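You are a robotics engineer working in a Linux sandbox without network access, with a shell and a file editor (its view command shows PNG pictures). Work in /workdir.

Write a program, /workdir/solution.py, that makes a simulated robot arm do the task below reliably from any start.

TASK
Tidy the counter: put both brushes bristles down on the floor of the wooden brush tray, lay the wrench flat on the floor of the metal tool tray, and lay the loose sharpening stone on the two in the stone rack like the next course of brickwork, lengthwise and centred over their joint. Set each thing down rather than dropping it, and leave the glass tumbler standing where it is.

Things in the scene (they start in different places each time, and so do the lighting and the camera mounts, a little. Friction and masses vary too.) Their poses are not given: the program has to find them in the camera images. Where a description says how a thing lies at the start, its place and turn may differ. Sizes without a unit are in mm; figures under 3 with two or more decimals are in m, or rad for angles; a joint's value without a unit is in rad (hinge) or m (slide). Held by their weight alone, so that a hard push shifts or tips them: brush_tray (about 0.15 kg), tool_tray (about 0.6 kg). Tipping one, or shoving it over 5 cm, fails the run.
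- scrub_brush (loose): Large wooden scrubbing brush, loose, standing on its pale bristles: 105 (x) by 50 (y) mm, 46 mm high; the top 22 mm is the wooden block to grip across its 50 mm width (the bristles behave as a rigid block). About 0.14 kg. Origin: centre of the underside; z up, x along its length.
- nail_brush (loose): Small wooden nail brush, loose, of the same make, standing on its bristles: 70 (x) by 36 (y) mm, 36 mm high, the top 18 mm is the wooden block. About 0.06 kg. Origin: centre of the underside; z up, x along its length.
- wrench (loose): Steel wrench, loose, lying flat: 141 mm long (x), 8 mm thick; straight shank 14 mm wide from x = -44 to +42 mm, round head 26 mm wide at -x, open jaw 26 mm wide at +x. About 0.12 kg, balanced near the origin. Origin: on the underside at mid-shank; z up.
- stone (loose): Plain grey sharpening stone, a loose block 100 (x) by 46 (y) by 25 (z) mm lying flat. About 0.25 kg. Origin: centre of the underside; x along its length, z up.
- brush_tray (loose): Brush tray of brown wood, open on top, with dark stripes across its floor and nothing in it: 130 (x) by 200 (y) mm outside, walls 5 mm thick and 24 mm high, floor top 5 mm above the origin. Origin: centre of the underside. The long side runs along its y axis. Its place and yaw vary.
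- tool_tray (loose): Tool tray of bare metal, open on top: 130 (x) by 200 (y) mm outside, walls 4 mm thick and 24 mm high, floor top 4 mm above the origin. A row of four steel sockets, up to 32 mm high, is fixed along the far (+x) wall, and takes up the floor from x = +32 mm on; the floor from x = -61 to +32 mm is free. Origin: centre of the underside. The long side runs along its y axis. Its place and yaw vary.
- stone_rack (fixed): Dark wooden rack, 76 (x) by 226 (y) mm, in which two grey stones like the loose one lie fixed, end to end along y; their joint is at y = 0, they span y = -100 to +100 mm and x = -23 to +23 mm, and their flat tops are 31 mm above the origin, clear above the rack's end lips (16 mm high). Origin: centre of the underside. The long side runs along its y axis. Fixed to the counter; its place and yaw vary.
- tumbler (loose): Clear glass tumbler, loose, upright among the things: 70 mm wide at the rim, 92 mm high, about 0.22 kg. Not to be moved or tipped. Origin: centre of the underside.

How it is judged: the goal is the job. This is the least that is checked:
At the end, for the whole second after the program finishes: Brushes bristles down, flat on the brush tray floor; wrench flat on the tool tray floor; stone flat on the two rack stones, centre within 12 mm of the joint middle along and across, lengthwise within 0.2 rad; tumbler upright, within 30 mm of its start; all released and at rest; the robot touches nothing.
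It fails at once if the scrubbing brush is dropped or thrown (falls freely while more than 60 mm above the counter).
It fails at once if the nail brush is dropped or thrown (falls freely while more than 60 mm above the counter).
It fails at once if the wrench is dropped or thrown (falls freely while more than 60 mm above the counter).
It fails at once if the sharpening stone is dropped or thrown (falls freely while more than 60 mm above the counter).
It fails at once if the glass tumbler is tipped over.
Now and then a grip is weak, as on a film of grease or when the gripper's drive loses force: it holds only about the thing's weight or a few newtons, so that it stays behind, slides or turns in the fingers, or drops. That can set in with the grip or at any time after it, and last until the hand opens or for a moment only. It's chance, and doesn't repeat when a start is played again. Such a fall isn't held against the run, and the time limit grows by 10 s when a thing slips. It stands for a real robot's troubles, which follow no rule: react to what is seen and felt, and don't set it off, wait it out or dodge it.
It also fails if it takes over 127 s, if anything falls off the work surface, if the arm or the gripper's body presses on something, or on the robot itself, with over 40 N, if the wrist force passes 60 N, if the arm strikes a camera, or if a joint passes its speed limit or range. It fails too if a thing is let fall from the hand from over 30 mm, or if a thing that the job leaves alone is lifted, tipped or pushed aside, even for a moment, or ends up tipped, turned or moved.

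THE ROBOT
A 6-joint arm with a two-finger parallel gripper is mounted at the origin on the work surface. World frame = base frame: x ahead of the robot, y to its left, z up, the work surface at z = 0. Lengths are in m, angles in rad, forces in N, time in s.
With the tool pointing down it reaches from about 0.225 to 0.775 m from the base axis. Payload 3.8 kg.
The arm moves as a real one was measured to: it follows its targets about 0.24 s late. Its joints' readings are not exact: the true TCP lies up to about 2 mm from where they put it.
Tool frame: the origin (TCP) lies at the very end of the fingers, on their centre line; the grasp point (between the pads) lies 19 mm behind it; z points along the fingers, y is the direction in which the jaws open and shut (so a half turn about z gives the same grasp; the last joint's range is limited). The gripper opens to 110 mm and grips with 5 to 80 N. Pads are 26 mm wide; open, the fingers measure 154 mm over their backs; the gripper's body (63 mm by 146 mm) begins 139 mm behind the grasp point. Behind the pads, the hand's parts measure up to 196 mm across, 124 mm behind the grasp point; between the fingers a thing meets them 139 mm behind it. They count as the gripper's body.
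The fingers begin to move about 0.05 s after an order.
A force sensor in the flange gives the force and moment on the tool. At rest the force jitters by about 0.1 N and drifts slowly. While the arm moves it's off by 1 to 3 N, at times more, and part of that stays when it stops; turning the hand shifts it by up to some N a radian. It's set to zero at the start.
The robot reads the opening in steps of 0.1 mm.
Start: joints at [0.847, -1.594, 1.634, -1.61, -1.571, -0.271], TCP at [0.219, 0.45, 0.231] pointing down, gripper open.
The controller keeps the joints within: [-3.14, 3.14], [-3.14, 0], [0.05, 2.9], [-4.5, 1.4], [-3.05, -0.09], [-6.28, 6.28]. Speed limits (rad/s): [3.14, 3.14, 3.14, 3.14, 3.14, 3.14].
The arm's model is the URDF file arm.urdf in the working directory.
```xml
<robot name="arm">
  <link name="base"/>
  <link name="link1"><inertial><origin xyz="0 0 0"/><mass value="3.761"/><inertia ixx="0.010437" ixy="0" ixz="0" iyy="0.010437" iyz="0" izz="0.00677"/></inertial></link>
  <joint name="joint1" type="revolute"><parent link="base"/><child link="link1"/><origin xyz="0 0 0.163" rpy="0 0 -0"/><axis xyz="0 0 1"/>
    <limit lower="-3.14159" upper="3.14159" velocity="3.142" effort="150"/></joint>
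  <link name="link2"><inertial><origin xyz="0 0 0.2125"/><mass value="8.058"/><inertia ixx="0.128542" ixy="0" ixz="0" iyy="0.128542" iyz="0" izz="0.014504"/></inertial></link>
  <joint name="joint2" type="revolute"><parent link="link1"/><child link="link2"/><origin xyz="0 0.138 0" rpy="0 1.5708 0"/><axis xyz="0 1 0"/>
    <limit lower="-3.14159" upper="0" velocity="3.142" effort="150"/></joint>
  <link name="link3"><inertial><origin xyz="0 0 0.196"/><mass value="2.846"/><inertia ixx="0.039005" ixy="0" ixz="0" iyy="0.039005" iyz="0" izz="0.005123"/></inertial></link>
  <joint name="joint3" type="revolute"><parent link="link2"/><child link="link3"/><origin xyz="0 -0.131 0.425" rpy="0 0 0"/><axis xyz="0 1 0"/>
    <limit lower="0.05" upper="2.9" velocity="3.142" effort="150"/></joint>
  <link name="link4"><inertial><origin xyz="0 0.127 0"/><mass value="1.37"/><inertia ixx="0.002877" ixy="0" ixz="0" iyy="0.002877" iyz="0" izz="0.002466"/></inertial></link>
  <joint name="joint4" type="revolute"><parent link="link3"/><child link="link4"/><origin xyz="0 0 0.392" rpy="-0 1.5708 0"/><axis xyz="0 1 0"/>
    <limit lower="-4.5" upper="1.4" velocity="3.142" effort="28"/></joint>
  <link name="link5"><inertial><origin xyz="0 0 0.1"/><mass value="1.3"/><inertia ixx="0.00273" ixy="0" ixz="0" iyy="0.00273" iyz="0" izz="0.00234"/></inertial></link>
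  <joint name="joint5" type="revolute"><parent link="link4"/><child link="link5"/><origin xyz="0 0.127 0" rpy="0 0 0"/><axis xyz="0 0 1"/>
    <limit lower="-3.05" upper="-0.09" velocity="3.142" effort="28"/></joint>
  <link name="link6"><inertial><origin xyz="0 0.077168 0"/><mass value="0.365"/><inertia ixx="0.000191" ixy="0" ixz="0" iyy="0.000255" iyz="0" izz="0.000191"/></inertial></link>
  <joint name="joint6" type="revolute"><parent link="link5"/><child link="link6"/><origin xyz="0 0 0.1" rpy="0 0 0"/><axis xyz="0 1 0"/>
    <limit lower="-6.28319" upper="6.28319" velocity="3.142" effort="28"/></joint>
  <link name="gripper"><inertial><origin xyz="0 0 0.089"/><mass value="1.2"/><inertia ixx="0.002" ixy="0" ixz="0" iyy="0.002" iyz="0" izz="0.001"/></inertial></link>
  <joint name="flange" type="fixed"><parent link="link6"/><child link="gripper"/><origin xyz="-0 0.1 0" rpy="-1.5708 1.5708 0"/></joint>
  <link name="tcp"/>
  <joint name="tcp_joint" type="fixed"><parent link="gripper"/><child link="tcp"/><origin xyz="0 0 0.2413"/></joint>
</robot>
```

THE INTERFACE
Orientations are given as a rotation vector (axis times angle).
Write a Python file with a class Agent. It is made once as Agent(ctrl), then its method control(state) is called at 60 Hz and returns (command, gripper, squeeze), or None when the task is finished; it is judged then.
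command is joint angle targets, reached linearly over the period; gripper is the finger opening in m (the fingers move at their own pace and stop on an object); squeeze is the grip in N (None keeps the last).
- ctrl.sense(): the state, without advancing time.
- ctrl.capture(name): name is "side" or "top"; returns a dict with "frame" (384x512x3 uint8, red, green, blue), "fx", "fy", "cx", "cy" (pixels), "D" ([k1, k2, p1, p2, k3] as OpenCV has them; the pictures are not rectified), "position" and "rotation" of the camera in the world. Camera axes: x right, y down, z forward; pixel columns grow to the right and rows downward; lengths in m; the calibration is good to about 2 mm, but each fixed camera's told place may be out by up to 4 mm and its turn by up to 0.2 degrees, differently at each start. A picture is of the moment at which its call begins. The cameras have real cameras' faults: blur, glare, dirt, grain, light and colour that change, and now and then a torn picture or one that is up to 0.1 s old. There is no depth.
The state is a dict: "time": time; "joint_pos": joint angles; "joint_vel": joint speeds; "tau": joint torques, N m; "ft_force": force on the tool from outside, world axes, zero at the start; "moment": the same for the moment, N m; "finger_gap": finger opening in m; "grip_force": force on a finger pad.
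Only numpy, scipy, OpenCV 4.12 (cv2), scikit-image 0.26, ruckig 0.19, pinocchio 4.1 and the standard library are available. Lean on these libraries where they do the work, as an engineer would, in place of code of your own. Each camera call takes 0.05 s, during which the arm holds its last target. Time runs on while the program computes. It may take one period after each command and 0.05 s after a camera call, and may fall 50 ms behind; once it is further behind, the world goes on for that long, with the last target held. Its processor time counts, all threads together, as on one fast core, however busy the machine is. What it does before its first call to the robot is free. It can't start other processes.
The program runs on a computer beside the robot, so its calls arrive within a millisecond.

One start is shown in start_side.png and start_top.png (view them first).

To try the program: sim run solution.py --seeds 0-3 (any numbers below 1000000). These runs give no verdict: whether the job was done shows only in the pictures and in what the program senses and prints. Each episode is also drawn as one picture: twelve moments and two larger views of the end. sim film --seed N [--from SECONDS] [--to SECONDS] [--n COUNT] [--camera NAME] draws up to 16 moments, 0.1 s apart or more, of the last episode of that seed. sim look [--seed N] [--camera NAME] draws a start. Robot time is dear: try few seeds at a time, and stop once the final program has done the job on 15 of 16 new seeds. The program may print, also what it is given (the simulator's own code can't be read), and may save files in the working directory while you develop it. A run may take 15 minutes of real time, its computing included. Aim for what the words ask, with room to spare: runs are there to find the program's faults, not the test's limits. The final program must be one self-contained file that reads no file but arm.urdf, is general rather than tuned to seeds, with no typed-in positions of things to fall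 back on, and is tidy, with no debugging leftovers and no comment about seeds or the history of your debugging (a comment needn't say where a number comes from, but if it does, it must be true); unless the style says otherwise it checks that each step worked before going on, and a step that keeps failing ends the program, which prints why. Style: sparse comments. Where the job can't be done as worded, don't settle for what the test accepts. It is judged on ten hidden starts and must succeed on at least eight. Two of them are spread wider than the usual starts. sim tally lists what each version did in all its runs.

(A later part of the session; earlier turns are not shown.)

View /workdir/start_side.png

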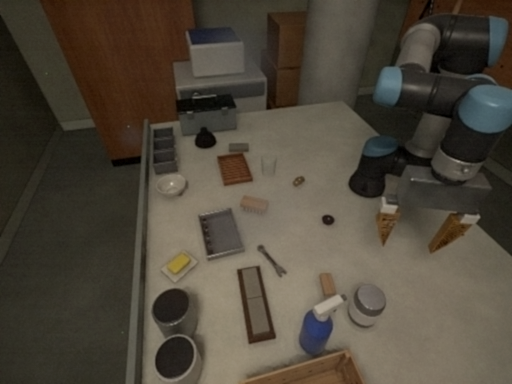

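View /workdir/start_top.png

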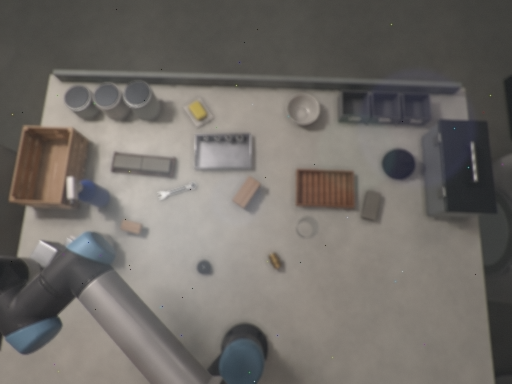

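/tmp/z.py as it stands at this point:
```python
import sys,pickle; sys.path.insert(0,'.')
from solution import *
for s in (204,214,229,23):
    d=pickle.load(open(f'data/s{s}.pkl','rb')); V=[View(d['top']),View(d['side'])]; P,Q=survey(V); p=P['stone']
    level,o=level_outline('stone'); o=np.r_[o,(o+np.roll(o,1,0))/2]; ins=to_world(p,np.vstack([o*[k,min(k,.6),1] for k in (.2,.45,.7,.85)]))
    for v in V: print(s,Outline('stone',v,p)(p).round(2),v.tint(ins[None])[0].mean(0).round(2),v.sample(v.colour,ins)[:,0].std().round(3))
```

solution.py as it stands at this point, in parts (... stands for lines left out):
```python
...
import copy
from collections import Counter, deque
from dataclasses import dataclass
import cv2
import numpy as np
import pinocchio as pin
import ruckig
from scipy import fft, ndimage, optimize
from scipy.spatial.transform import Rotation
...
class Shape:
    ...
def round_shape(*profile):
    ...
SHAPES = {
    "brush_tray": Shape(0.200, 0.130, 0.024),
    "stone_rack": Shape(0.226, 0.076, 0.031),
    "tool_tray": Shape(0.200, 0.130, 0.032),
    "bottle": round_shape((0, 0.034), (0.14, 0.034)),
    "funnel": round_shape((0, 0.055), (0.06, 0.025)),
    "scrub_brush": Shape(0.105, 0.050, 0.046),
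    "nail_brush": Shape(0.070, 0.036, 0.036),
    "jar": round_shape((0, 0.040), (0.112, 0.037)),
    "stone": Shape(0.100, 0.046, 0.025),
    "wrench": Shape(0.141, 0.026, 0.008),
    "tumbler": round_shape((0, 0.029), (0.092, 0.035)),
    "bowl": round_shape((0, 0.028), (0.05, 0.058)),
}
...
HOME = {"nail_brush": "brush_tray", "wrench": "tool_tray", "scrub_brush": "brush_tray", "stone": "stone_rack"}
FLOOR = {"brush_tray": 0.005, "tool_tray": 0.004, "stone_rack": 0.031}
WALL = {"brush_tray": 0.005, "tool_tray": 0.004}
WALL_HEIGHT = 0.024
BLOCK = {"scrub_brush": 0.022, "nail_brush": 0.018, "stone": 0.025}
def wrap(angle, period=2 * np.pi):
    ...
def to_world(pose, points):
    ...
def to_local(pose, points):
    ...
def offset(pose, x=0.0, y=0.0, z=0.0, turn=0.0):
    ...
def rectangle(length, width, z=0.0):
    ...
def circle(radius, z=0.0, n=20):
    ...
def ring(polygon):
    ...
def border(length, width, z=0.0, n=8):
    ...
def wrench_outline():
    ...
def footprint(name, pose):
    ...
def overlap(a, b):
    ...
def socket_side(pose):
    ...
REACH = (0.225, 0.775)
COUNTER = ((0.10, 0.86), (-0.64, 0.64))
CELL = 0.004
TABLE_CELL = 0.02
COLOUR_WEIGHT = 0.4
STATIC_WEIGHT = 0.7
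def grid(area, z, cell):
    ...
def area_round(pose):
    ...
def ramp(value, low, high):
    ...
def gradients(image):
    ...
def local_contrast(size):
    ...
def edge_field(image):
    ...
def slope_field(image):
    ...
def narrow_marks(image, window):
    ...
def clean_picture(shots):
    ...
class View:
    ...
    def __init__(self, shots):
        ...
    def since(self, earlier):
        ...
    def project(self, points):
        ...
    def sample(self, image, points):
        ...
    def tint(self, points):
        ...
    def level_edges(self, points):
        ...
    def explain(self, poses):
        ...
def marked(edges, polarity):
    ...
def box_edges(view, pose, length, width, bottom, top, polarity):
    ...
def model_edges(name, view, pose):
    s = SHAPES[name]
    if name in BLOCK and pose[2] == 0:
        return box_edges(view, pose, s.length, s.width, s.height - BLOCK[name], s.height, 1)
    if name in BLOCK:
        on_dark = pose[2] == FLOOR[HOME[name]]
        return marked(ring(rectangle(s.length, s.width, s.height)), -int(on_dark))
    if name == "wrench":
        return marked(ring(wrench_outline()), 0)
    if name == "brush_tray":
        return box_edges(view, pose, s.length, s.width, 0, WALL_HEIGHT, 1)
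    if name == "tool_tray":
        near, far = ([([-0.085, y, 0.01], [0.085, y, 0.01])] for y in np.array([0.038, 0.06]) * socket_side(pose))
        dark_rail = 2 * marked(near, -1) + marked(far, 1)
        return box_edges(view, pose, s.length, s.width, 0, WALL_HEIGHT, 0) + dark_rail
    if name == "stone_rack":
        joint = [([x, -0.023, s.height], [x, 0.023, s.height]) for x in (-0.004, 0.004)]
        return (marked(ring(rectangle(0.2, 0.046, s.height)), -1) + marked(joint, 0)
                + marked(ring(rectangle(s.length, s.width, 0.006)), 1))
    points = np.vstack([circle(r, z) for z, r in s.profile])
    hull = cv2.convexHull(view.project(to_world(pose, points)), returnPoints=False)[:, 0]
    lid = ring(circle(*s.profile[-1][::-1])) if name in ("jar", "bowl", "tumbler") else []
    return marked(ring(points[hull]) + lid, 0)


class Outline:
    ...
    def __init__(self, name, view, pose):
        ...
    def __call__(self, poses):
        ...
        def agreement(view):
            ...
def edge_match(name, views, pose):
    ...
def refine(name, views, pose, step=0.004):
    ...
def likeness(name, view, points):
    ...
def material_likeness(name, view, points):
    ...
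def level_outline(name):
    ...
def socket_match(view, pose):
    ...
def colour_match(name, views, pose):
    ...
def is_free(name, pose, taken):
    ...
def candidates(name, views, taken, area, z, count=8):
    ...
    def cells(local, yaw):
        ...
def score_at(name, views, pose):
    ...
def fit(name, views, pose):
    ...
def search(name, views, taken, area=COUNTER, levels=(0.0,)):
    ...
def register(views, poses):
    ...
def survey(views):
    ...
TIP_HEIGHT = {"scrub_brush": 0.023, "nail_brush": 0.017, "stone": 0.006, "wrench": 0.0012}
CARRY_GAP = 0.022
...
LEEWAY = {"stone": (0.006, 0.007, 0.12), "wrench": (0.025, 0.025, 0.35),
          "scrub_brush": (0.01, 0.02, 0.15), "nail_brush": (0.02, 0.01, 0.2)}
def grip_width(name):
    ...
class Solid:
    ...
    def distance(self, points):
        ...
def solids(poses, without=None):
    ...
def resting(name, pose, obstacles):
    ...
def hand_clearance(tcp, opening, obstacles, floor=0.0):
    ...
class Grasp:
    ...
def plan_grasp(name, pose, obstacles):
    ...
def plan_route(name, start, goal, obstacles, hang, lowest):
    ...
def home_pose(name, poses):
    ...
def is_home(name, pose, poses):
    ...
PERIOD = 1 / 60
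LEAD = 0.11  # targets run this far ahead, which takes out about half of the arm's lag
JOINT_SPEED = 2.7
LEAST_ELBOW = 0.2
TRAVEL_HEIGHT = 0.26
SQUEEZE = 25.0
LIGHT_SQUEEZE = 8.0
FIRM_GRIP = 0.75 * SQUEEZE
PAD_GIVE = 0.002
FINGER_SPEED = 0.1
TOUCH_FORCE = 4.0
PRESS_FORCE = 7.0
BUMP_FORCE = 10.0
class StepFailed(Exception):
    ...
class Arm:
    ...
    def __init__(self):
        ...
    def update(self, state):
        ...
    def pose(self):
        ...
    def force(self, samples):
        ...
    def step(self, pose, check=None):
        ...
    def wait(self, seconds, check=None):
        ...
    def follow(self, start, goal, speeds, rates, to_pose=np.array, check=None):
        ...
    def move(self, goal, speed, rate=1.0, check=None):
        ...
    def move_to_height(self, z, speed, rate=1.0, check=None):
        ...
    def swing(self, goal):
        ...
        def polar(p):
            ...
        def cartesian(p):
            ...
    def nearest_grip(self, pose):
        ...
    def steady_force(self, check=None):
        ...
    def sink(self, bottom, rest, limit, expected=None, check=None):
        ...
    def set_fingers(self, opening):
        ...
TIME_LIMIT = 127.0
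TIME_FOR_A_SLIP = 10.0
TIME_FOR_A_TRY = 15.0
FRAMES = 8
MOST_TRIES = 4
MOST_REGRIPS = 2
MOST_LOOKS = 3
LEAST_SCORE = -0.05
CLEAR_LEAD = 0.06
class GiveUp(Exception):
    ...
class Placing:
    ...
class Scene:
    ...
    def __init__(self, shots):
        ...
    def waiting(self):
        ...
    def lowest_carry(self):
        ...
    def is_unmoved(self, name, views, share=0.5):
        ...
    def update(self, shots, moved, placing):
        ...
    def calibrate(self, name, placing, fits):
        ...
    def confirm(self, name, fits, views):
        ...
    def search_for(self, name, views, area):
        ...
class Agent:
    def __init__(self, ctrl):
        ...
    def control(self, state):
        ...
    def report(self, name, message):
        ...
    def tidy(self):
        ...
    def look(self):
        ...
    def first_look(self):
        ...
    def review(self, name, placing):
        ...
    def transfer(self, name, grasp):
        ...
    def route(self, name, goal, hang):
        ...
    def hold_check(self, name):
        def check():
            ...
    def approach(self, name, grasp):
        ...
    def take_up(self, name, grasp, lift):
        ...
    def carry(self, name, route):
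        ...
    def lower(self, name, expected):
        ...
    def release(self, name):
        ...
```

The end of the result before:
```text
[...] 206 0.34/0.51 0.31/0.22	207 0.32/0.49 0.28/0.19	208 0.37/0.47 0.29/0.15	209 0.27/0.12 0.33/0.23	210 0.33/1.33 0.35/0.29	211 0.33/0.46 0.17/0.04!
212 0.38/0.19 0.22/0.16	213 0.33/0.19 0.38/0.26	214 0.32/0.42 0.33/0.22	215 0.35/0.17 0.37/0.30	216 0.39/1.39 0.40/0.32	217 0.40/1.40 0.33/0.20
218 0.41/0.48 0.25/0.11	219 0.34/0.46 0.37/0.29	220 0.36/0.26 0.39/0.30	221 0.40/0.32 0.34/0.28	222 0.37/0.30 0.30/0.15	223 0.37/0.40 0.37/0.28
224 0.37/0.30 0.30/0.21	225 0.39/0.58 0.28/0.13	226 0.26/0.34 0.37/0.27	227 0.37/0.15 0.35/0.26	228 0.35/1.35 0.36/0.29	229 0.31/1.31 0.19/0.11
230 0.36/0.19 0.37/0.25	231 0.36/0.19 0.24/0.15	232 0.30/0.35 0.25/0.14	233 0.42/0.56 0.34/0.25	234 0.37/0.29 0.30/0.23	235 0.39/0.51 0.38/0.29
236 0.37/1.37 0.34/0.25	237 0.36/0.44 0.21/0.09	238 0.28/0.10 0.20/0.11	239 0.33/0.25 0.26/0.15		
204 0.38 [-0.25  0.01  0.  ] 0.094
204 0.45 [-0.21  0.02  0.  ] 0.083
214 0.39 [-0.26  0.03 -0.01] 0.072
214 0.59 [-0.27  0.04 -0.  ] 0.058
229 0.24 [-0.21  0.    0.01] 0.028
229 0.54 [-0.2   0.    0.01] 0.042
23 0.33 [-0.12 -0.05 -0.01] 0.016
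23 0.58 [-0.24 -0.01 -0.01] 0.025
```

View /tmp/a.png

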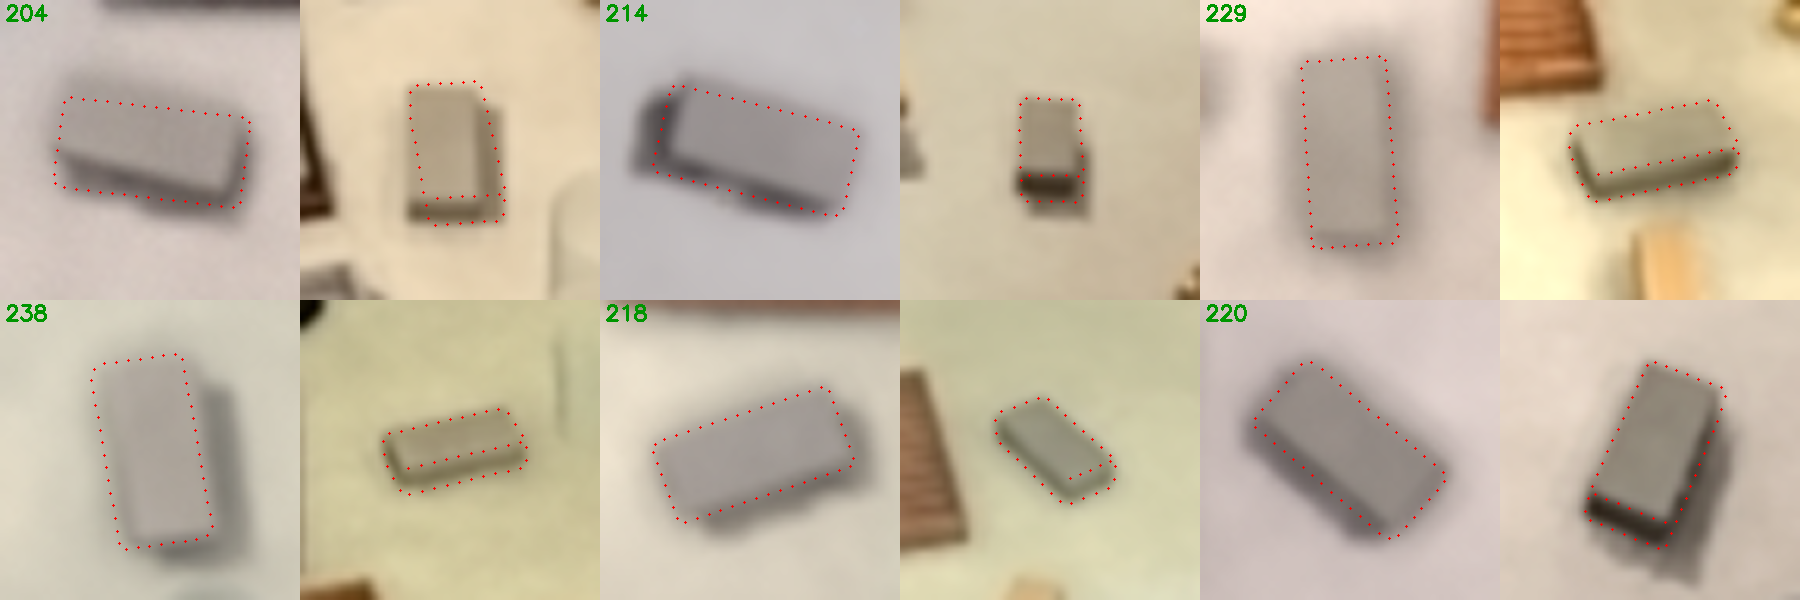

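```bash
cd /workdir; cat > /tmp/z.py <<'E'
import sys,pickle; sys.path.insert(0,'.')
import solution as S
from solution import *
from multiprocessing import Pool
R=pickle.load(open('/tmp/R.pkl','rb')); seeds=list(range(36))+list(range(200,240))
orig=S.model_edges
def mk(var):
    def f(name,view,pose):
        e=orig(name,view,pose)
        if name!='stone' or var==0: return e
        top=ring(rectangle(.1,.046,.025)); eye=to_local(pose,view.eye)
        facing=[(a,b) for a,b in top if (eye[:2]-(a+b)[:2]/2)@((a+b)[:2])>0]
        hull=[x for x in e if x[2]==1]
        if var==1: return hull+marked(top,0)
        if var==2: return hull+marked(facing,0)
        if var==3: return [(a,b,0) for a,b,_ in hull]+marked(top,0)
        if var==4: return marked(top,0)+[x for x in hull if x[0][2]>0 and x[1][2]>0]
    return f
def run(i):
    d=pickle.load(open(f'data/s{seeds[i]}.pkl','rb')); V=[View(d['top']),View(d['side'])]; off=R[i][3]; V[1].eye+=off; V[0].eye-=off
    P=R[i][1]; T={n:P[n] for n in list(SHAPES)[:8]}; o=[]
    for v in V: v.explain(T)
    for var in range(5):
        S.model_edges=mk(var); F=search('stone',V,T); sc,p=F[0]
        riv=max([s for s,q in F if np.linalg.norm(q[:2]-p[:2])>.05],default=-.3)
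        a,b=(refine('stone',[v],p,.002)[0] for v in V)
        o.append([sc,sc-riv,np.linalg.norm((a-b)[:2])*1000,np.linalg.norm((p-P['stone'])[:2])*1000,colour_match('stone',V,p)])
    return o
A=np.array(Pool(4).map(run,range(76))); np.set_printoptions(precision=2,suppress=True)
for v in range(5): print(v,'min',A[:,v].min(0),'mean',A[:,v].mean(0),'max',A[:,v].max(0),'204',A[40,v])
E
OMP_NUM_THREADS=1 python /tmp/z.py
```

```text
0 min [0.15 0.05 0.   0.   0.39] mean [0.53 0.43 4.59 0.13 0.96] max [ 0.66  0.68 18.03  3.64  1.  ] 204 [0.15 0.05 7.62 3.64 0.39]
1 min [0.3  0.17 0.   0.   0.78] mean [0.46 0.4  3.22 1.62 0.98] max [0.56 0.62 9.51 9.5  1.  ] 204 [0.36 0.3  3.16 9.5  1.  ]
2 min [0.16 0.07 0.71 0.   0.4 ] mean [0.45 0.37 4.45 1.63 0.96] max [ 0.58  0.62 15.69  8.06  1.  ] 204 [0.35 0.23 4.53 8.06 1.  ]
3 min [0.25 0.19 0.5  0.   0.78] mean [0.38 0.4  3.83 2.51 0.98] max [ 0.47  0.58  8.85 11.01  1.  ] 204 [ 0.38  0.48  5.15 11.01  1.  ]
4 min [0.29 0.16 0.71 0.   0.79] mean [0.43 0.42 4.27 2.93 0.98] max [ 0.56  0.6  12.66 11.28  1.  ] 204 [ 0.42  0.43  3.35 11.28  1.  ]
```

```bash
cd /workdir; python - <<'E'
s=open('solution.py').read()
s=s.replace('''    if name in BLOCK and pose[2] == 0:
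''','''    if name == "stone" and pose[2] == 0:  # its whole top face counts, or the fit slides onto the shadow
        outline = [edge for edge in box_edges(view, pose, s.length, s.width, 0, s.height, 1) if edge[2]]
        return outline + marked(ring(rectangle(s.length, s.width, s.height)), 0)
    if name in BLOCK and pose[2] == 0:
''')
open('solution.py','w').write(s)
E
export OMP_NUM_THREADS=1; cp /tmp/R.pkl /tmp/R0.pkl; python dev/tv.py $(seq 0 35) $(seq 200 239) > /tmp/out.txt; python -c "
import pickle,numpy as np
A=pickle.load(open('/tmp/R0.pkl','rb'));B=pickle.load(open('/tmp/R.pkl','rb'))
for s,(a,b) in enumerate(zip(A,B)):
  for n in a[1]:
    e=np.linalg.norm(a[1][n][:2]-b[1][n][:2])
    if e>.005: print(s,n,e)
"; awk 'length>120' solution.py; sed -n '/- planning/,$p' solution.py
```

```text
3 stone 0.006946221994724908
16 stone 0.00502493781056045
40 stone 0.009500000000000008
50 stone 0.0050000000000000044
    parts = [(np.vstack([border(0.026, thick, 0, 4) + [0, side * (opening + thick) / 2, 0] for side in (-1, 1)]), height)
            return search(name, views, fixtures if name in WALL else others | fixtures, area_round(self.first_poses[name])), views
# ---------------------------------------------------------------- planning

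TIP_HEIGHT = {"scrub_brush": 0.023, "nail_brush": 0.017, "stone": 0.006, "wrench": 0.0012}
CARRY_GAP = 0.022
# Along, across and in yaw: a thing that is seen farther than this from its place is moved again.
LEEWAY = {"stone": (0.006, 0.007, 0.12), "wrench": (0.025, 0.025, 0.35),
          "scrub_brush": (0.01, 0.02, 0.15), "nail_brush": (0.02, 0.01, 0.2)}


def grip_width(name):
    return 0.014 if name == "wrench" else SHAPES[name].width


@dataclass(frozen=True)
class Solid:
    """An upright prism on the counter: a rectangle widened all round by a radius."""
    pose: np.ndarray
    length: float
    width: float
    top: float
    radius: float = 0.0

    def distance(self, points):
        d = np.abs(to_local(self.pose, points)[..., :2]) - [self.length / 2, self.width / 2]
        return np.linalg.norm(np.maximum(d, 0), axis=-1) + np.minimum(d.max(-1), 0) - self.radius


def solids(poses, without=None):
    out = []
    for name, pose in poses.items():
        s = SHAPES[name]
        if name == without:
            continue
        if name in WALL:
            wall = WALL[name]
            out.append(Solid(pose, s.length, s.width, FLOOR[name]))
            for side in (-0.5, 0.5):
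                out.append(Solid(offset(pose, x=side * (s.length - wall)), wall, s.width, WALL_HEIGHT))
                out.append(Solid(offset(pose, y=side * (s.width - wall)), s.length, wall, WALL_HEIGHT))
            if name == "tool_tray":
                out.append(Solid(offset(pose, y=0.047 * socket_side(pose)), s.length, 0.03, s.height))
        elif name == "stone_rack":
            out += [Solid(pose, s.length, s.width, 0.006), Solid(pose, 0.2, 0.046, s.height)]
            out += [Solid(offset(pose, x=x), 0.013, s.width, 0.016) for x in (-0.1065, 0.1065)]
        elif name == "bottle":
            out.append(Solid(pose, 0, 0, 0.225, 0.058))  # with its spray head, whichever way that points
        elif name == "funnel":
            out += [Solid(pose, 0, 0, 0.04, 0.055), Solid(pose, 0, 0, 0.1, 0.035)]
        elif s.profile:
            out.append(Solid(pose, 0, 0, s.height, s.width / 2))
        else:
            out.append(Solid(pose, s.length, s.width, pose[2] + s.height))
    return out


def resting(name, pose, obstacles):
    """The height and slope at which a thing would lie: the lowest plane over what is beneath it."""
    half_length, half_width = SHAPES[name].length / 2 - 0.003, grip_width(name) / 2 - 0.003
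    x, y = np.meshgrid(np.linspace(-half_length, half_length, 36), np.linspace(-half_width, half_width, 11))
    local = np.c_[x.ravel(), y.ravel(), np.zeros(x.size)]
    points = to_world(pose, local)
    ground = np.max([solid.top * (solid.distance(points) < 0) for solid in obstacles if solid.top < 0.08], 0)
    if np.ptp(ground) == 0:
        return ground[0], 0.0
    plane = optimize.linprog([0, 0, 1], -(local + [0, 0, 1]), -ground, bounds=(None, None)).x
    return plane[2], np.hypot(*plane[:2])


def hand_clearance(tcp, opening, obstacles, floor=0.0):
    """The least sideways gap between the hand and whatever rises above the floor it works on."""
    parts = [(np.vstack([border(0.026, thick, 0, 4) + [0, side * (opening + thick) / 2, 0] for side in (-1, 1)]), height)
             for thick, height in ((0.009, 0), (0.014, 0.03), (0.022, 0.06))] + [(border(0.066, 0.196), 0.14)]
    return min([solid.distance(to_world(tcp, outline)).min() for outline, height in parts
                for solid in obstacles if solid.top > max(tcp[2] + height - 0.003, floor + 0.001)], default=1.0)


@dataclass(frozen=True)
class Grasp:
    tcp: np.ndarray
    opening: float
    room: float
    merit: float


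def plan_grasp(name, pose, obstacles):
    """The grip that leaves most room on both sides of the fingers, as near the thing's middle as may be."""
    options = []
    for shift in (0, -0.006, 0.006, -0.012, 0.012, -0.02, 0.02, -0.028, 0.028):
        if abs(shift) > SHAPES[name].length / 2 - 0.014:
            continue
        tcp = offset(pose, x=shift, z=TIP_HEIGHT[name])
        for margin in (0.012, 0.010, 0.008, 0.005):
            opening = grip_width(name) + 2 * margin
            room = hand_clearance(tcp, opening, obstacles, pose[2])
            merit = min(room, margin) + 0.1 * min(room, 0.015) - 0.2 * abs(shift)
            options.append(Grasp(tcp, opening, room, merit))
    return max(options, key=lambda grasp: grasp.merit)


def plan_route(name, start, goal, obstacles, hang, lowest):
    """Hand poses for carrying a thing that hangs so far below the fingertips: level, low, round the tall things."""
    s = SHAPES[name]
    body = np.vstack([border(s.length + 0.004, s.width), border(s.length / 2, s.width / 2)])
    parts = [(body, -hang), (border(0.026, grip_width(name) + 0.04), 0), (border(0.066, 0.196), 0.14)]
    chord = goal - start
    across = np.r_[-chord[1], chord[0], 0, 0] / max(np.linalg.norm(chord[:2]), 1e-6)
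    detours = [[start + along * chord + aside * across]
               for along in (0.5, 0.2, 0.8) for aside in (0.06, -0.06, 0.12, -0.12, 0.18, -0.18)]
    options = []
    for via in [[]] + detours:
        route = np.array([start, *via, goal])
        path = np.vstack([np.linspace(a, b, int(np.linalg.norm((b - a) * [1, 1, 0, 0.1]) / 0.015) + 2)
                          for a, b in zip(route, route[1:])])
        reach = np.hypot(path[:, 0], path[:, 1])
        if via and (reach.min() < 0.33 or reach.max() > 0.73):
            continue
        height = max(start[2], goal[2], lowest + hang)
        for outline, above_tips in parts:
            swept = to_world(path, outline)
            for solid in obstacles:
                margin = 0.018 if solid.top > 0.08 else 0.01
                if solid.top - above_tips > height and solid.distance(swept).min() < margin:
                    height = solid.top - above_tips
        route[:, 2] = height + CARRY_GAP
        length = np.linalg.norm(np.diff(route[:, :2], axis=0), axis=1).sum()
        options.append((length + 0.15 * len(via) + 8 * height, route))
    return min(options, key=lambda option: option[0])[1]


def home_pose(name, poses):
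    """Where a thing goes. The brushes make a T, with the nail brush at the end farther from the tall bottle."""
    base, z = poses[HOME[name]], FLOOR[HOME[name]]
    if name == "stone":
        return offset(base, z=z)
    if name == "wrench":
        return offset(base, y=-0.0145 * socket_side(base), z=z)
    end = max((-1, 1), key=lambda e: np.linalg.norm((offset(base, x=0.06 * e) - poses["bottle"])[:2]))
    if name == "nail_brush":
        return offset(base, x=0.059 * end, z=z, turn=np.pi / 2)
    places = [offset(base, x=-0.029 * end, y=y, z=z) for y in (0, -0.014, 0.014)]
    bottle = solids({"bottle": poses["bottle"]})
    return max(places, key=lambda p: min(hand_clearance(offset(p, z=TIP_HEIGHT[name]), 0.06, bottle), 0.015))


def is_home(name, pose, poses):
    home = home_pose(name, poses)
    along, across, up = np.abs(to_local(home, pose[:3]))
    turn = abs(wrap(pose[3] - home[3], np.pi))
    return up < 0.002 and bool(np.all(np.array([along, across, turn]) < LEEWAY[name]))


# ---------------------------------------------------------------- moving

PERIOD = 1 / 60
LEAD = 0.11  # targets run this far ahead, which takes out about half of the arm's lag
JOINT_SPEED = 2.7
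LEAST_ELBOW = 0.2
TRAVEL_HEIGHT = 0.26
SQUEEZE = 25.0
LIGHT_SQUEEZE = 8.0
FIRM_GRIP = 0.75 * SQUEEZE
PAD_GIVE = 0.002
FINGER_SPEED = 0.1
TOUCH_FORCE = 4.0
PRESS_FORCE = 7.0
BUMP_FORCE = 10.0


class StepFailed(Exception):
    pass


class Arm:
    """Moves the downward-pointing hand. Moves are generators that take one step a period and run a check."""

    def __init__(self):
        self.model = pin.buildModelFromUrdf("arm.urdf")
        self.data = self.model.createData()
        self.frame = self.model.getFrameId("tcp")
        self.opening, self.squeeze = 0.11, SQUEEZE
        self.forces = deque(maxlen=8)
        self.state = self.joints = self.target = None

    def update(self, state):
        self.state = state
        self.forces.append(np.asarray(state["ft_force"]))
        if self.joints is None:
            self.joints = np.array(state["joint_pos"])
            self.target = self.pose()

    def pose(self):
        pin.framesForwardKinematics(self.model, self.data, np.asarray(self.state["joint_pos"]))
        tcp = self.data.oMf[self.frame]
        return np.r_[tcp.translation, np.arctan2(tcp.rotation[1, 0], tcp.rotation[0, 0])]

    def force(self, samples):
        return np.mean(list(self.forces)[-samples:], 0)

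    def step(self, pose, check=None):
        c, s = np.cos(pose[3]), np.sin(pose[3])
        rotation = np.array([[c, s, 0], [s, -c, 0], [0, 0, -1]])
        q = self.joints
        for _ in range(3):
            jacobian = pin.computeFrameJacobian(self.model, self.data, q, self.frame, pin.LOCAL_WORLD_ALIGNED)
            tcp = pin.updateFramePlacement(self.model, self.data, self.frame)
            error = np.r_[pose[:3] - tcp.translation, pin.log3(rotation @ tcp.rotation.T)]
            q = q + jacobian.T @ np.linalg.solve(jacobian @ jacobian.T + 1e-5 * np.eye(6), error)
        q[2] = max(q[2], LEAST_ELBOW)
        change = q - self.joints
        self.joints = self.joints + change * min(1, JOINT_SPEED * PERIOD / max(np.abs(change).max(), 1e-9))
        yield
        if check:
            check()

    def wait(self, seconds, check=None):
        for _ in range(round(seconds / PERIOD)):
            yield from self.step(self.target, check)

    def follow(self, start, goal, speeds, rates, to_pose=np.array, check=None):
        generator, given, result = ruckig.Ruckig(4, PERIOD), ruckig.InputParameter(4), ruckig.OutputParameter(4)
        given.current_position, given.target_position = list(start), list(goal)
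        given.max_velocity, given.max_acceleration, given.max_jerk = speeds, rates, [10 * a for a in rates]
        given.synchronization = ruckig.Synchronization.Phase
        status = ruckig.Result.Working
        while status == ruckig.Result.Working:
            status = generator.update(given, result)
            result.pass_to_input(given)
            position = np.array(result.new_position)
            self.target = to_pose(position)
            yield from self.step(to_pose(position + LEAD * np.array(result.new_velocity)), check)

    def move(self, goal, speed, rate=1.0, check=None):
        yield from self.follow(self.target, goal, [speed] * 3 + [1.5], [rate] * 3 + [4.0], check=check)

    def move_to_height(self, z, speed, rate=1.0, check=None):
        yield from self.move(np.r_[self.target[:2], z, self.target[3]], speed, rate, check)

    def swing(self, goal):
        """Travel round the base, high above everything."""
        def polar(p):
            azimuth = np.arctan2(p[1], p[0])
            return np.array([np.hypot(p[0], p[1]), azimuth, p[2], p[3] - azimuth])

        def cartesian(p):
            return np.array([p[0] * np.cos(p[1]), p[0] * np.sin(p[1]), p[2], p[3] + p[1]])

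        yield from self.follow(polar(self.target), polar(goal), [0.4, 1.5, 0.3, 1.8], [1.2, 3.0, 1.0, 4.0], cartesian)

    def nearest_grip(self, pose):
        """The same grip, with the half turn that asks least of the last joint and keeps it in range."""
        unturned = self.target[3] + np.arctan2(pose[1], pose[0]) - np.arctan2(self.target[1], self.target[0])
        turn = wrap(pose[3] - unturned, np.pi)
        if abs(self.joints[5] - turn) > 4.5:
            turn += np.copysign(np.pi, self.joints[5])
        return np.r_[pose[:3], unturned + turn]

    def steady_force(self, check=None):
        yield from self.wait(0.2, check)
        return self.force(6)

    def sink(self, bottom, rest, limit, expected=None, check=None):
        """Go down to a height, slowly near an expected contact. Returns whether something stopped the hand."""
        while self.target[2] > bottom:
            speed = np.clip(3 * (self.target[2] - bottom), 0.015, 0.045)
            if expected is not None:
                speed = np.clip(0.008 + 3 * (self.target[2] - expected - 0.003), 0.008, 0.04)
            self.target[2] = max(self.target[2] - speed * PERIOD, bottom)
            yield from self.step(self.target - [0, 0, LEAD * speed, 0], check)
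            if self.force(2)[2] - rest[2] > limit:
                self.target[2] = self.pose()[2]
                yield from self.step(self.target + [0, 0, 0.3 * speed, 0])
                return True
        return False

    def set_fingers(self, opening):
        """Move the fingers gently, until they stand still."""
        self.opening = self.state["finger_gap"]
        gaps = deque(maxlen=8)
        for _ in range(120):
            self.opening += np.clip(opening - self.opening, -FINGER_SPEED * PERIOD, FINGER_SPEED * PERIOD)
            yield from self.wait(PERIOD)
            gaps.append(self.state["finger_gap"])
            if len(gaps) == gaps.maxlen and np.ptp(gaps) < 0.00025:
                break
        self.opening = opening


# ---------------------------------------------------------------- the job

TIME_LIMIT = 127.0
TIME_FOR_A_SLIP = 10.0
TIME_FOR_A_TRY = 15.0
FRAMES = 8
MOST_TRIES = 4
MOST_REGRIPS = 2
MOST_LOOKS = 3
LEAST_SCORE = -0.05
CLEAR_LEAD = 0.06


class GiveUp(Exception):
    pass


@dataclass(frozen=True)
class Placing:
    """Where the arm set a thing down, and the hand's yaw when it took it up."""
    pose: np.ndarray
    picked_yaw: float


class Scene:
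    """Where everything is believed to be."""

    def __init__(self, shots):
        self.first_views = [View(s) for s in shots]
        self.poses, quality = survey(self.first_views)
        self.first_poses = dict(self.poses)
        self.missing = [name for name in (*FLOOR, *HOME) if quality[name][0] < LEAST_SCORE]
        self.doubtful = [name for name, (_, lead) in quality.items() if lead < CLEAR_LEAD and name != "bowl"]
        self.tumbler_stands = True
        self.offset_covariance = 0.004 ** 2 * np.eye(2)

    def waiting(self):
        return [name for name in HOME if not is_home(name, self.poses[name], self.poses)]

    def lowest_carry(self):
        """Above the small clutter; above the tall things too while their places are in doubt."""
        return 0.115 if {"tumbler", "jar", "funnel"} & set(self.doubtful) else 0.035

    def is_unmoved(self, name, views, share=0.5):
        pose = self.first_poses[name]
        return edge_match(name, views, pose) > share * edge_match(name, self.first_views, pose)

    def update(self, shots, moved, placing):
        """Check all movable things in new pictures. Returns whether the one just moved is accounted for."""
        views = [View(s) for s in shots]
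        for view, first in zip(views, self.first_views):
            view.eye = first.eye
        self.tumbler_stands = self.is_unmoved("tumbler", views, share=0.25)
        if placing:
            self.poses[moved] = placing.pose
            fits, scored_in = self.search_for(moved, views, area_round(placing.pose))
            self.confirm(moved, fits, scored_in)
            self.calibrate(moved, placing, fits)
        else:
            for name in WALL:
                self.confirm(name, *self.search_for(name, views, area_round(self.poses[name])))
            fits, _ = self.search_for(moved, views, COUNTER)
            if not fits or fits[0][0] < LEAST_SCORE:
                return False
            self.poses[moved] = fits[0][1]
        for name in HOME:
            if name != moved:
                self.confirm(name, *self.search_for(name, views, area_round(self.poses[name])))
        return True

    def calibrate(self, name, placing, fits):
        """Kalman step for the cameras' offset from the arm, from where a thing was put and where it is seen.

        The fingers centre a thing across its length; along it, the offset also spoiled the grip.
        """
        seen = [pose for score, pose in fits if score > 0.1 and pose[2] == placing.pose[2]
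                and np.linalg.norm((pose - placing.pose)[:2]) < 0.02]
        if not seen:
            return
        picked, along, across = (np.array([np.cos(a), np.sin(a)])
                                 for a in (placing.picked_yaw, placing.pose[3], placing.pose[3] + np.pi / 2))
        effect = np.array([along - picked, across])
        noise = np.diag({"wrench": (0.01, 0.003), "stone": (0.004, 0.003)}.get(name, (0.004, 0.0015))) ** 2
        prior = self.offset_covariance + 0.002 ** 2 * np.eye(2)
        gain = prior @ effect.T @ np.linalg.inv(effect @ prior @ effect.T + noise)
        shift = np.r_[gain @ to_local(placing.pose, seen[0][:3])[:2], 0, 0]
        self.offset_covariance = prior - gain @ effect @ prior
        self.poses[name] = seen[0]
        for poses in (self.poses, self.first_poses):
            poses.update({n: pose - shift for n, pose in poses.items()})
        for view in self.first_views:
            view.eye -= shift[:3]

    def confirm(self, name, fits, views):
        """Keep the believed pose unless the pictures clearly favour another."""
        believed = self.poses[name]
        distances = [np.linalg.norm((pose - believed)[:2]) + 0.04 * abs(wrap(pose[3] - believed[3], np.pi))
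                     for _, pose in fits]
        support = max([score_at(name, views, believed)] + [f[0] for f, d in zip(fits, distances) if d < 0.006])
        if fits and fits[0][0] > max(support + 0.07 + 2 * min(distances[0], 0.06), 0.1):
            self.poses[name] = fits[0][1]

    def search_for(self, name, views, area):
        """Fits for a thing, the best first, and the views that they were scored in."""
        others = {n: p for n, p in self.poses.items() if n != name and n not in FLOOR}
        for view in views:
            view.explain(others)
        if name in WALL or self.is_unmoved(name, views):
            fixtures = {n: self.poses[n] for n in FLOOR if n != name}
            return search(name, views, fixtures if name in WALL else others | fixtures, area_round(self.first_poses[name])), views
        fresh = [view.since(earlier) for view, earlier in zip(views, self.first_views)]
        obstacles = solids(self.poses, name)
        fits = []
        for _, pose in search(name, fresh, others, area, levels=(0.0, FLOOR[HOME[name]], 0.018)):
            z, _ = resting(name, pose, obstacles)
            if abs(z - pose[2]) < 0.012:
                fits.append(fit(name, fresh, np.r_[pose[:2], z, pose[3]]))
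        return sorted(fits, key=lambda pair: -pair[0]), fresh


class Agent:
    def __init__(self, ctrl):
        self.ctrl = ctrl
        self.arm = Arm()
        self.scene = None
        self.deadline = TIME_LIMIT
        self.script = self.tidy()

    def control(self, state):
        self.arm.update(state)
        try:
            next(self.script)
        except StopIteration:
            print("Done: everything is in its place.")
            return None
        except GiveUp as reason:
            print(f"Stopping: {reason}.")
            return None
        return self.arm.joints, self.arm.opening, self.arm.squeeze

    def report(self, name, message):
        print(f"{self.arm.state['time']:.1f} s, {name}: {message}.")

    def tidy(self):
        yield from self.first_look()
        tries = Counter()
        while waiting := self.scene.waiting():
            poses = self.scene.poses
            grasps = {name: plan_grasp(name, poses[name], solids(poses, name)) for name in waiting}
            name = max(waiting, key=lambda n: min(grasps[n].merit, 0.01))
            if tries[name] == MOST_TRIES:
                raise GiveUp(f"the {name} is not in its place after {MOST_TRIES} tries")
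            if self.arm.state["time"] > self.deadline - TIME_FOR_A_TRY:
                raise GiveUp(f"no time is left to move the {name}")
            tries[name] += 1
            placing = None
            try:
                placing = yield from self.transfer(name, grasps[name])
            except StepFailed as reason:
                self.report(name, reason)
            yield from self.review(name, placing)
            miss = to_local(home_pose(name, poses), poses[name][:3]) * 1000
            verdict = "not in its place" if name in self.scene.waiting() else "in its place"
            self.report(name, f"{verdict}, {abs(miss[0]):.0f} mm off along and {abs(miss[1]):.0f} mm across")
        if not self.scene.tumbler_stands:
            raise GiveUp("the rest is in place, but the tumbler is no longer seen where it stood")

    def look(self):
        """Swing out of both cameras' way and take pictures."""
        arm = self.arm
        yield from arm.move_to_height(TRAVEL_HEIGHT, speed=0.5, rate=1.5)
        turn = np.pi / 2 - np.arctan2(arm.target[1], arm.target[0])
        yield from arm.swing(np.array([0, 0.48, TRAVEL_HEIGHT, arm.target[3] + turn]))
        yield from arm.wait(0.2)
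        return [[self.ctrl.capture(camera) for camera in ("top", "side")] for _ in range(FRAMES)]

    def first_look(self):
        pairs = []
        for _ in range(MOST_LOOKS):
            pairs += yield from self.look()
            self.scene = Scene(zip(*pairs))
            if not self.scene.missing and not self.scene.doubtful:
                break
        if self.scene.missing:
            raise GiveUp(f"cannot see the {' or the '.join(self.scene.missing)}")

    def review(self, name, placing):
        pairs = []
        for _ in range(MOST_LOOKS):
            pairs += yield from self.look()
            if self.scene.update(zip(*pairs), name, placing):
                return
        raise GiveUp(f"cannot find the {name} again")

    def transfer(self, name, grasp):
        """Move a thing to its place. Returns the placing, if touch confirms it."""
        arm, poses = self.arm, self.scene.poses
        yield from self.approach(name, grasp)
        origin = arm.target.copy()
        in_hand = to_local(origin, poses[name][:3])
        slope = resting(name, poses[name], solids(poses, name))[1]
        droop = slope * SHAPES[name].length / 2
        hang = droop - in_hand[2]
        home = arm.nearest_grip(home_pose(name, poses))
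        goal = offset(home, x=-in_hand[0], z=-in_hand[2])
        lift, *route = self.route(name, goal, hang)
        yield from self.take_up(name, grasp, lift)
        yield from self.carry(name, route)
        too_high = yield from self.lower(name, goal[2])
        if arm.target[2] - goal[2] > min(0.014 + droop, 0.028):
            yield from self.carry(name, self.route(name, origin, hang + too_high))
            yield from self.lower(name, origin[2])
            yield from self.release(name)
            raise StepFailed("it would not go down into its place, so it was taken back")
        yield from self.release(name)
        if abs(too_high) > 0.003:
            raise StepFailed(f"its support was felt {too_high * 1000:+.0f} mm from the expected height")
        return Placing(home, origin[3])

    def route(self, name, goal, hang):
        obstacles = solids(self.scene.poses, name)
        return plan_route(name, self.arm.target, goal, obstacles, hang, self.scene.lowest_carry())

    def hold_check(self, name):
        def check():
            if self.arm.state["finger_gap"] < grip_width(name) / 2:
                self.deadline += TIME_FOR_A_SLIP
                raise StepFailed("it slipped from the fingers")
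        return check

    def approach(self, name, grasp):
        """Bring the open fingers down on both sides of a thing."""
        arm, pose = self.arm, self.scene.poses[name]
        top = pose[2] + SHAPES[name].height
        grip = arm.nearest_grip(grasp.tcp)
        arm.opening, arm.squeeze = grasp.opening, SQUEEZE
        yield from arm.swing(np.r_[grip[:2], TRAVEL_HEIGHT, grip[3]])
        near = [solid.top for solid in solids(self.scene.poses, name) if solid.distance(grip[:3]) < 0.05]
        yield from arm.move_to_height(min(max([top, *near]), 0.115) + 0.012, speed=0.35)
        rest = yield from arm.steady_force()
        if name == "wrench":  # too thin to grip by dead reckoning, so the fingertips feel for the floor
            if not (yield from arm.sink(-0.005, rest, TOUCH_FORCE, expected=pose[2])):
                raise StepFailed("the fingers found no floor")
            arm.target[2] += TIP_HEIGHT[name]
        elif (yield from arm.sink(grip[2], rest, BUMP_FORCE)):
            arm.target[2] += 0.002
        if arm.target[2] > top - 0.003:
            raise StepFailed("the fingers landed on something")
        yield from arm.wait(0.1)

    def take_up(self, name, grasp, lift):
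        """Grip and lift. If the grip is felt to weaken, put the thing down and grip afresh."""
        arm, held = self.arm, self.hold_check(name)
        origin = arm.target.copy()
        for regrips in range(MOST_REGRIPS + 1):
            yield from arm.set_fingers(0.0)
            gap = arm.state["finger_gap"]
            if abs(gap + PAD_GIVE - grip_width(name)) > 0.003:
                yield from arm.set_fingers(grasp.opening)
                raise StepFailed(f"the fingers closed to {gap * 1000:.0f} mm, which is not its width")
            last = regrips == MOST_REGRIPS
            if last or arm.state["grip_force"] > FIRM_GRIP:
                yield from arm.move(lift, speed=0.12, rate=0.5, check=held)
                if last or arm.state["grip_force"] > FIRM_GRIP:
                    return
                rest = yield from arm.steady_force(held)
                yield from arm.sink(origin[2], rest, BUMP_FORCE, check=held)
                yield from arm.wait(0.15)
            self.report(name, "weak grip, gripping again")
            yield from arm.set_fingers(grasp.opening)
            yield from arm.move(origin, speed=0.04)

    def carry(self, name, route):
        for point in route:
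            yield from self.arm.move(point, speed=0.25, rate=0.6, check=self.hold_check(name))

    def lower(self, name, expected):
        """Set the load on its support. Returns how much higher than expected it first touched."""
        arm, held = self.arm, self.hold_check(name)
        rest = yield from arm.steady_force(held)
        yield from arm.sink(expected - 0.005, rest, TOUCH_FORCE, expected, held)
        too_high = arm.target[2] - expected
        if too_high > 0.003:  # it may hang askew; in a light grip, a press turns it level
            arm.squeeze = LIGHT_SQUEEZE
            yield from arm.wait(0.25, held)
            yield from arm.sink(expected, rest, PRESS_FORCE, expected, held)
            arm.squeeze = SQUEEZE
        return too_high

    def release(self, name):
        arm = self.arm
        yield from arm.wait(0.15)
        yield from arm.set_fingers(grip_width(name) + 0.011)
        yield from arm.move_to_height(arm.target[2] + SHAPES[name].height - TIP_HEIGHT[name] + 0.005, speed=0.12)
```

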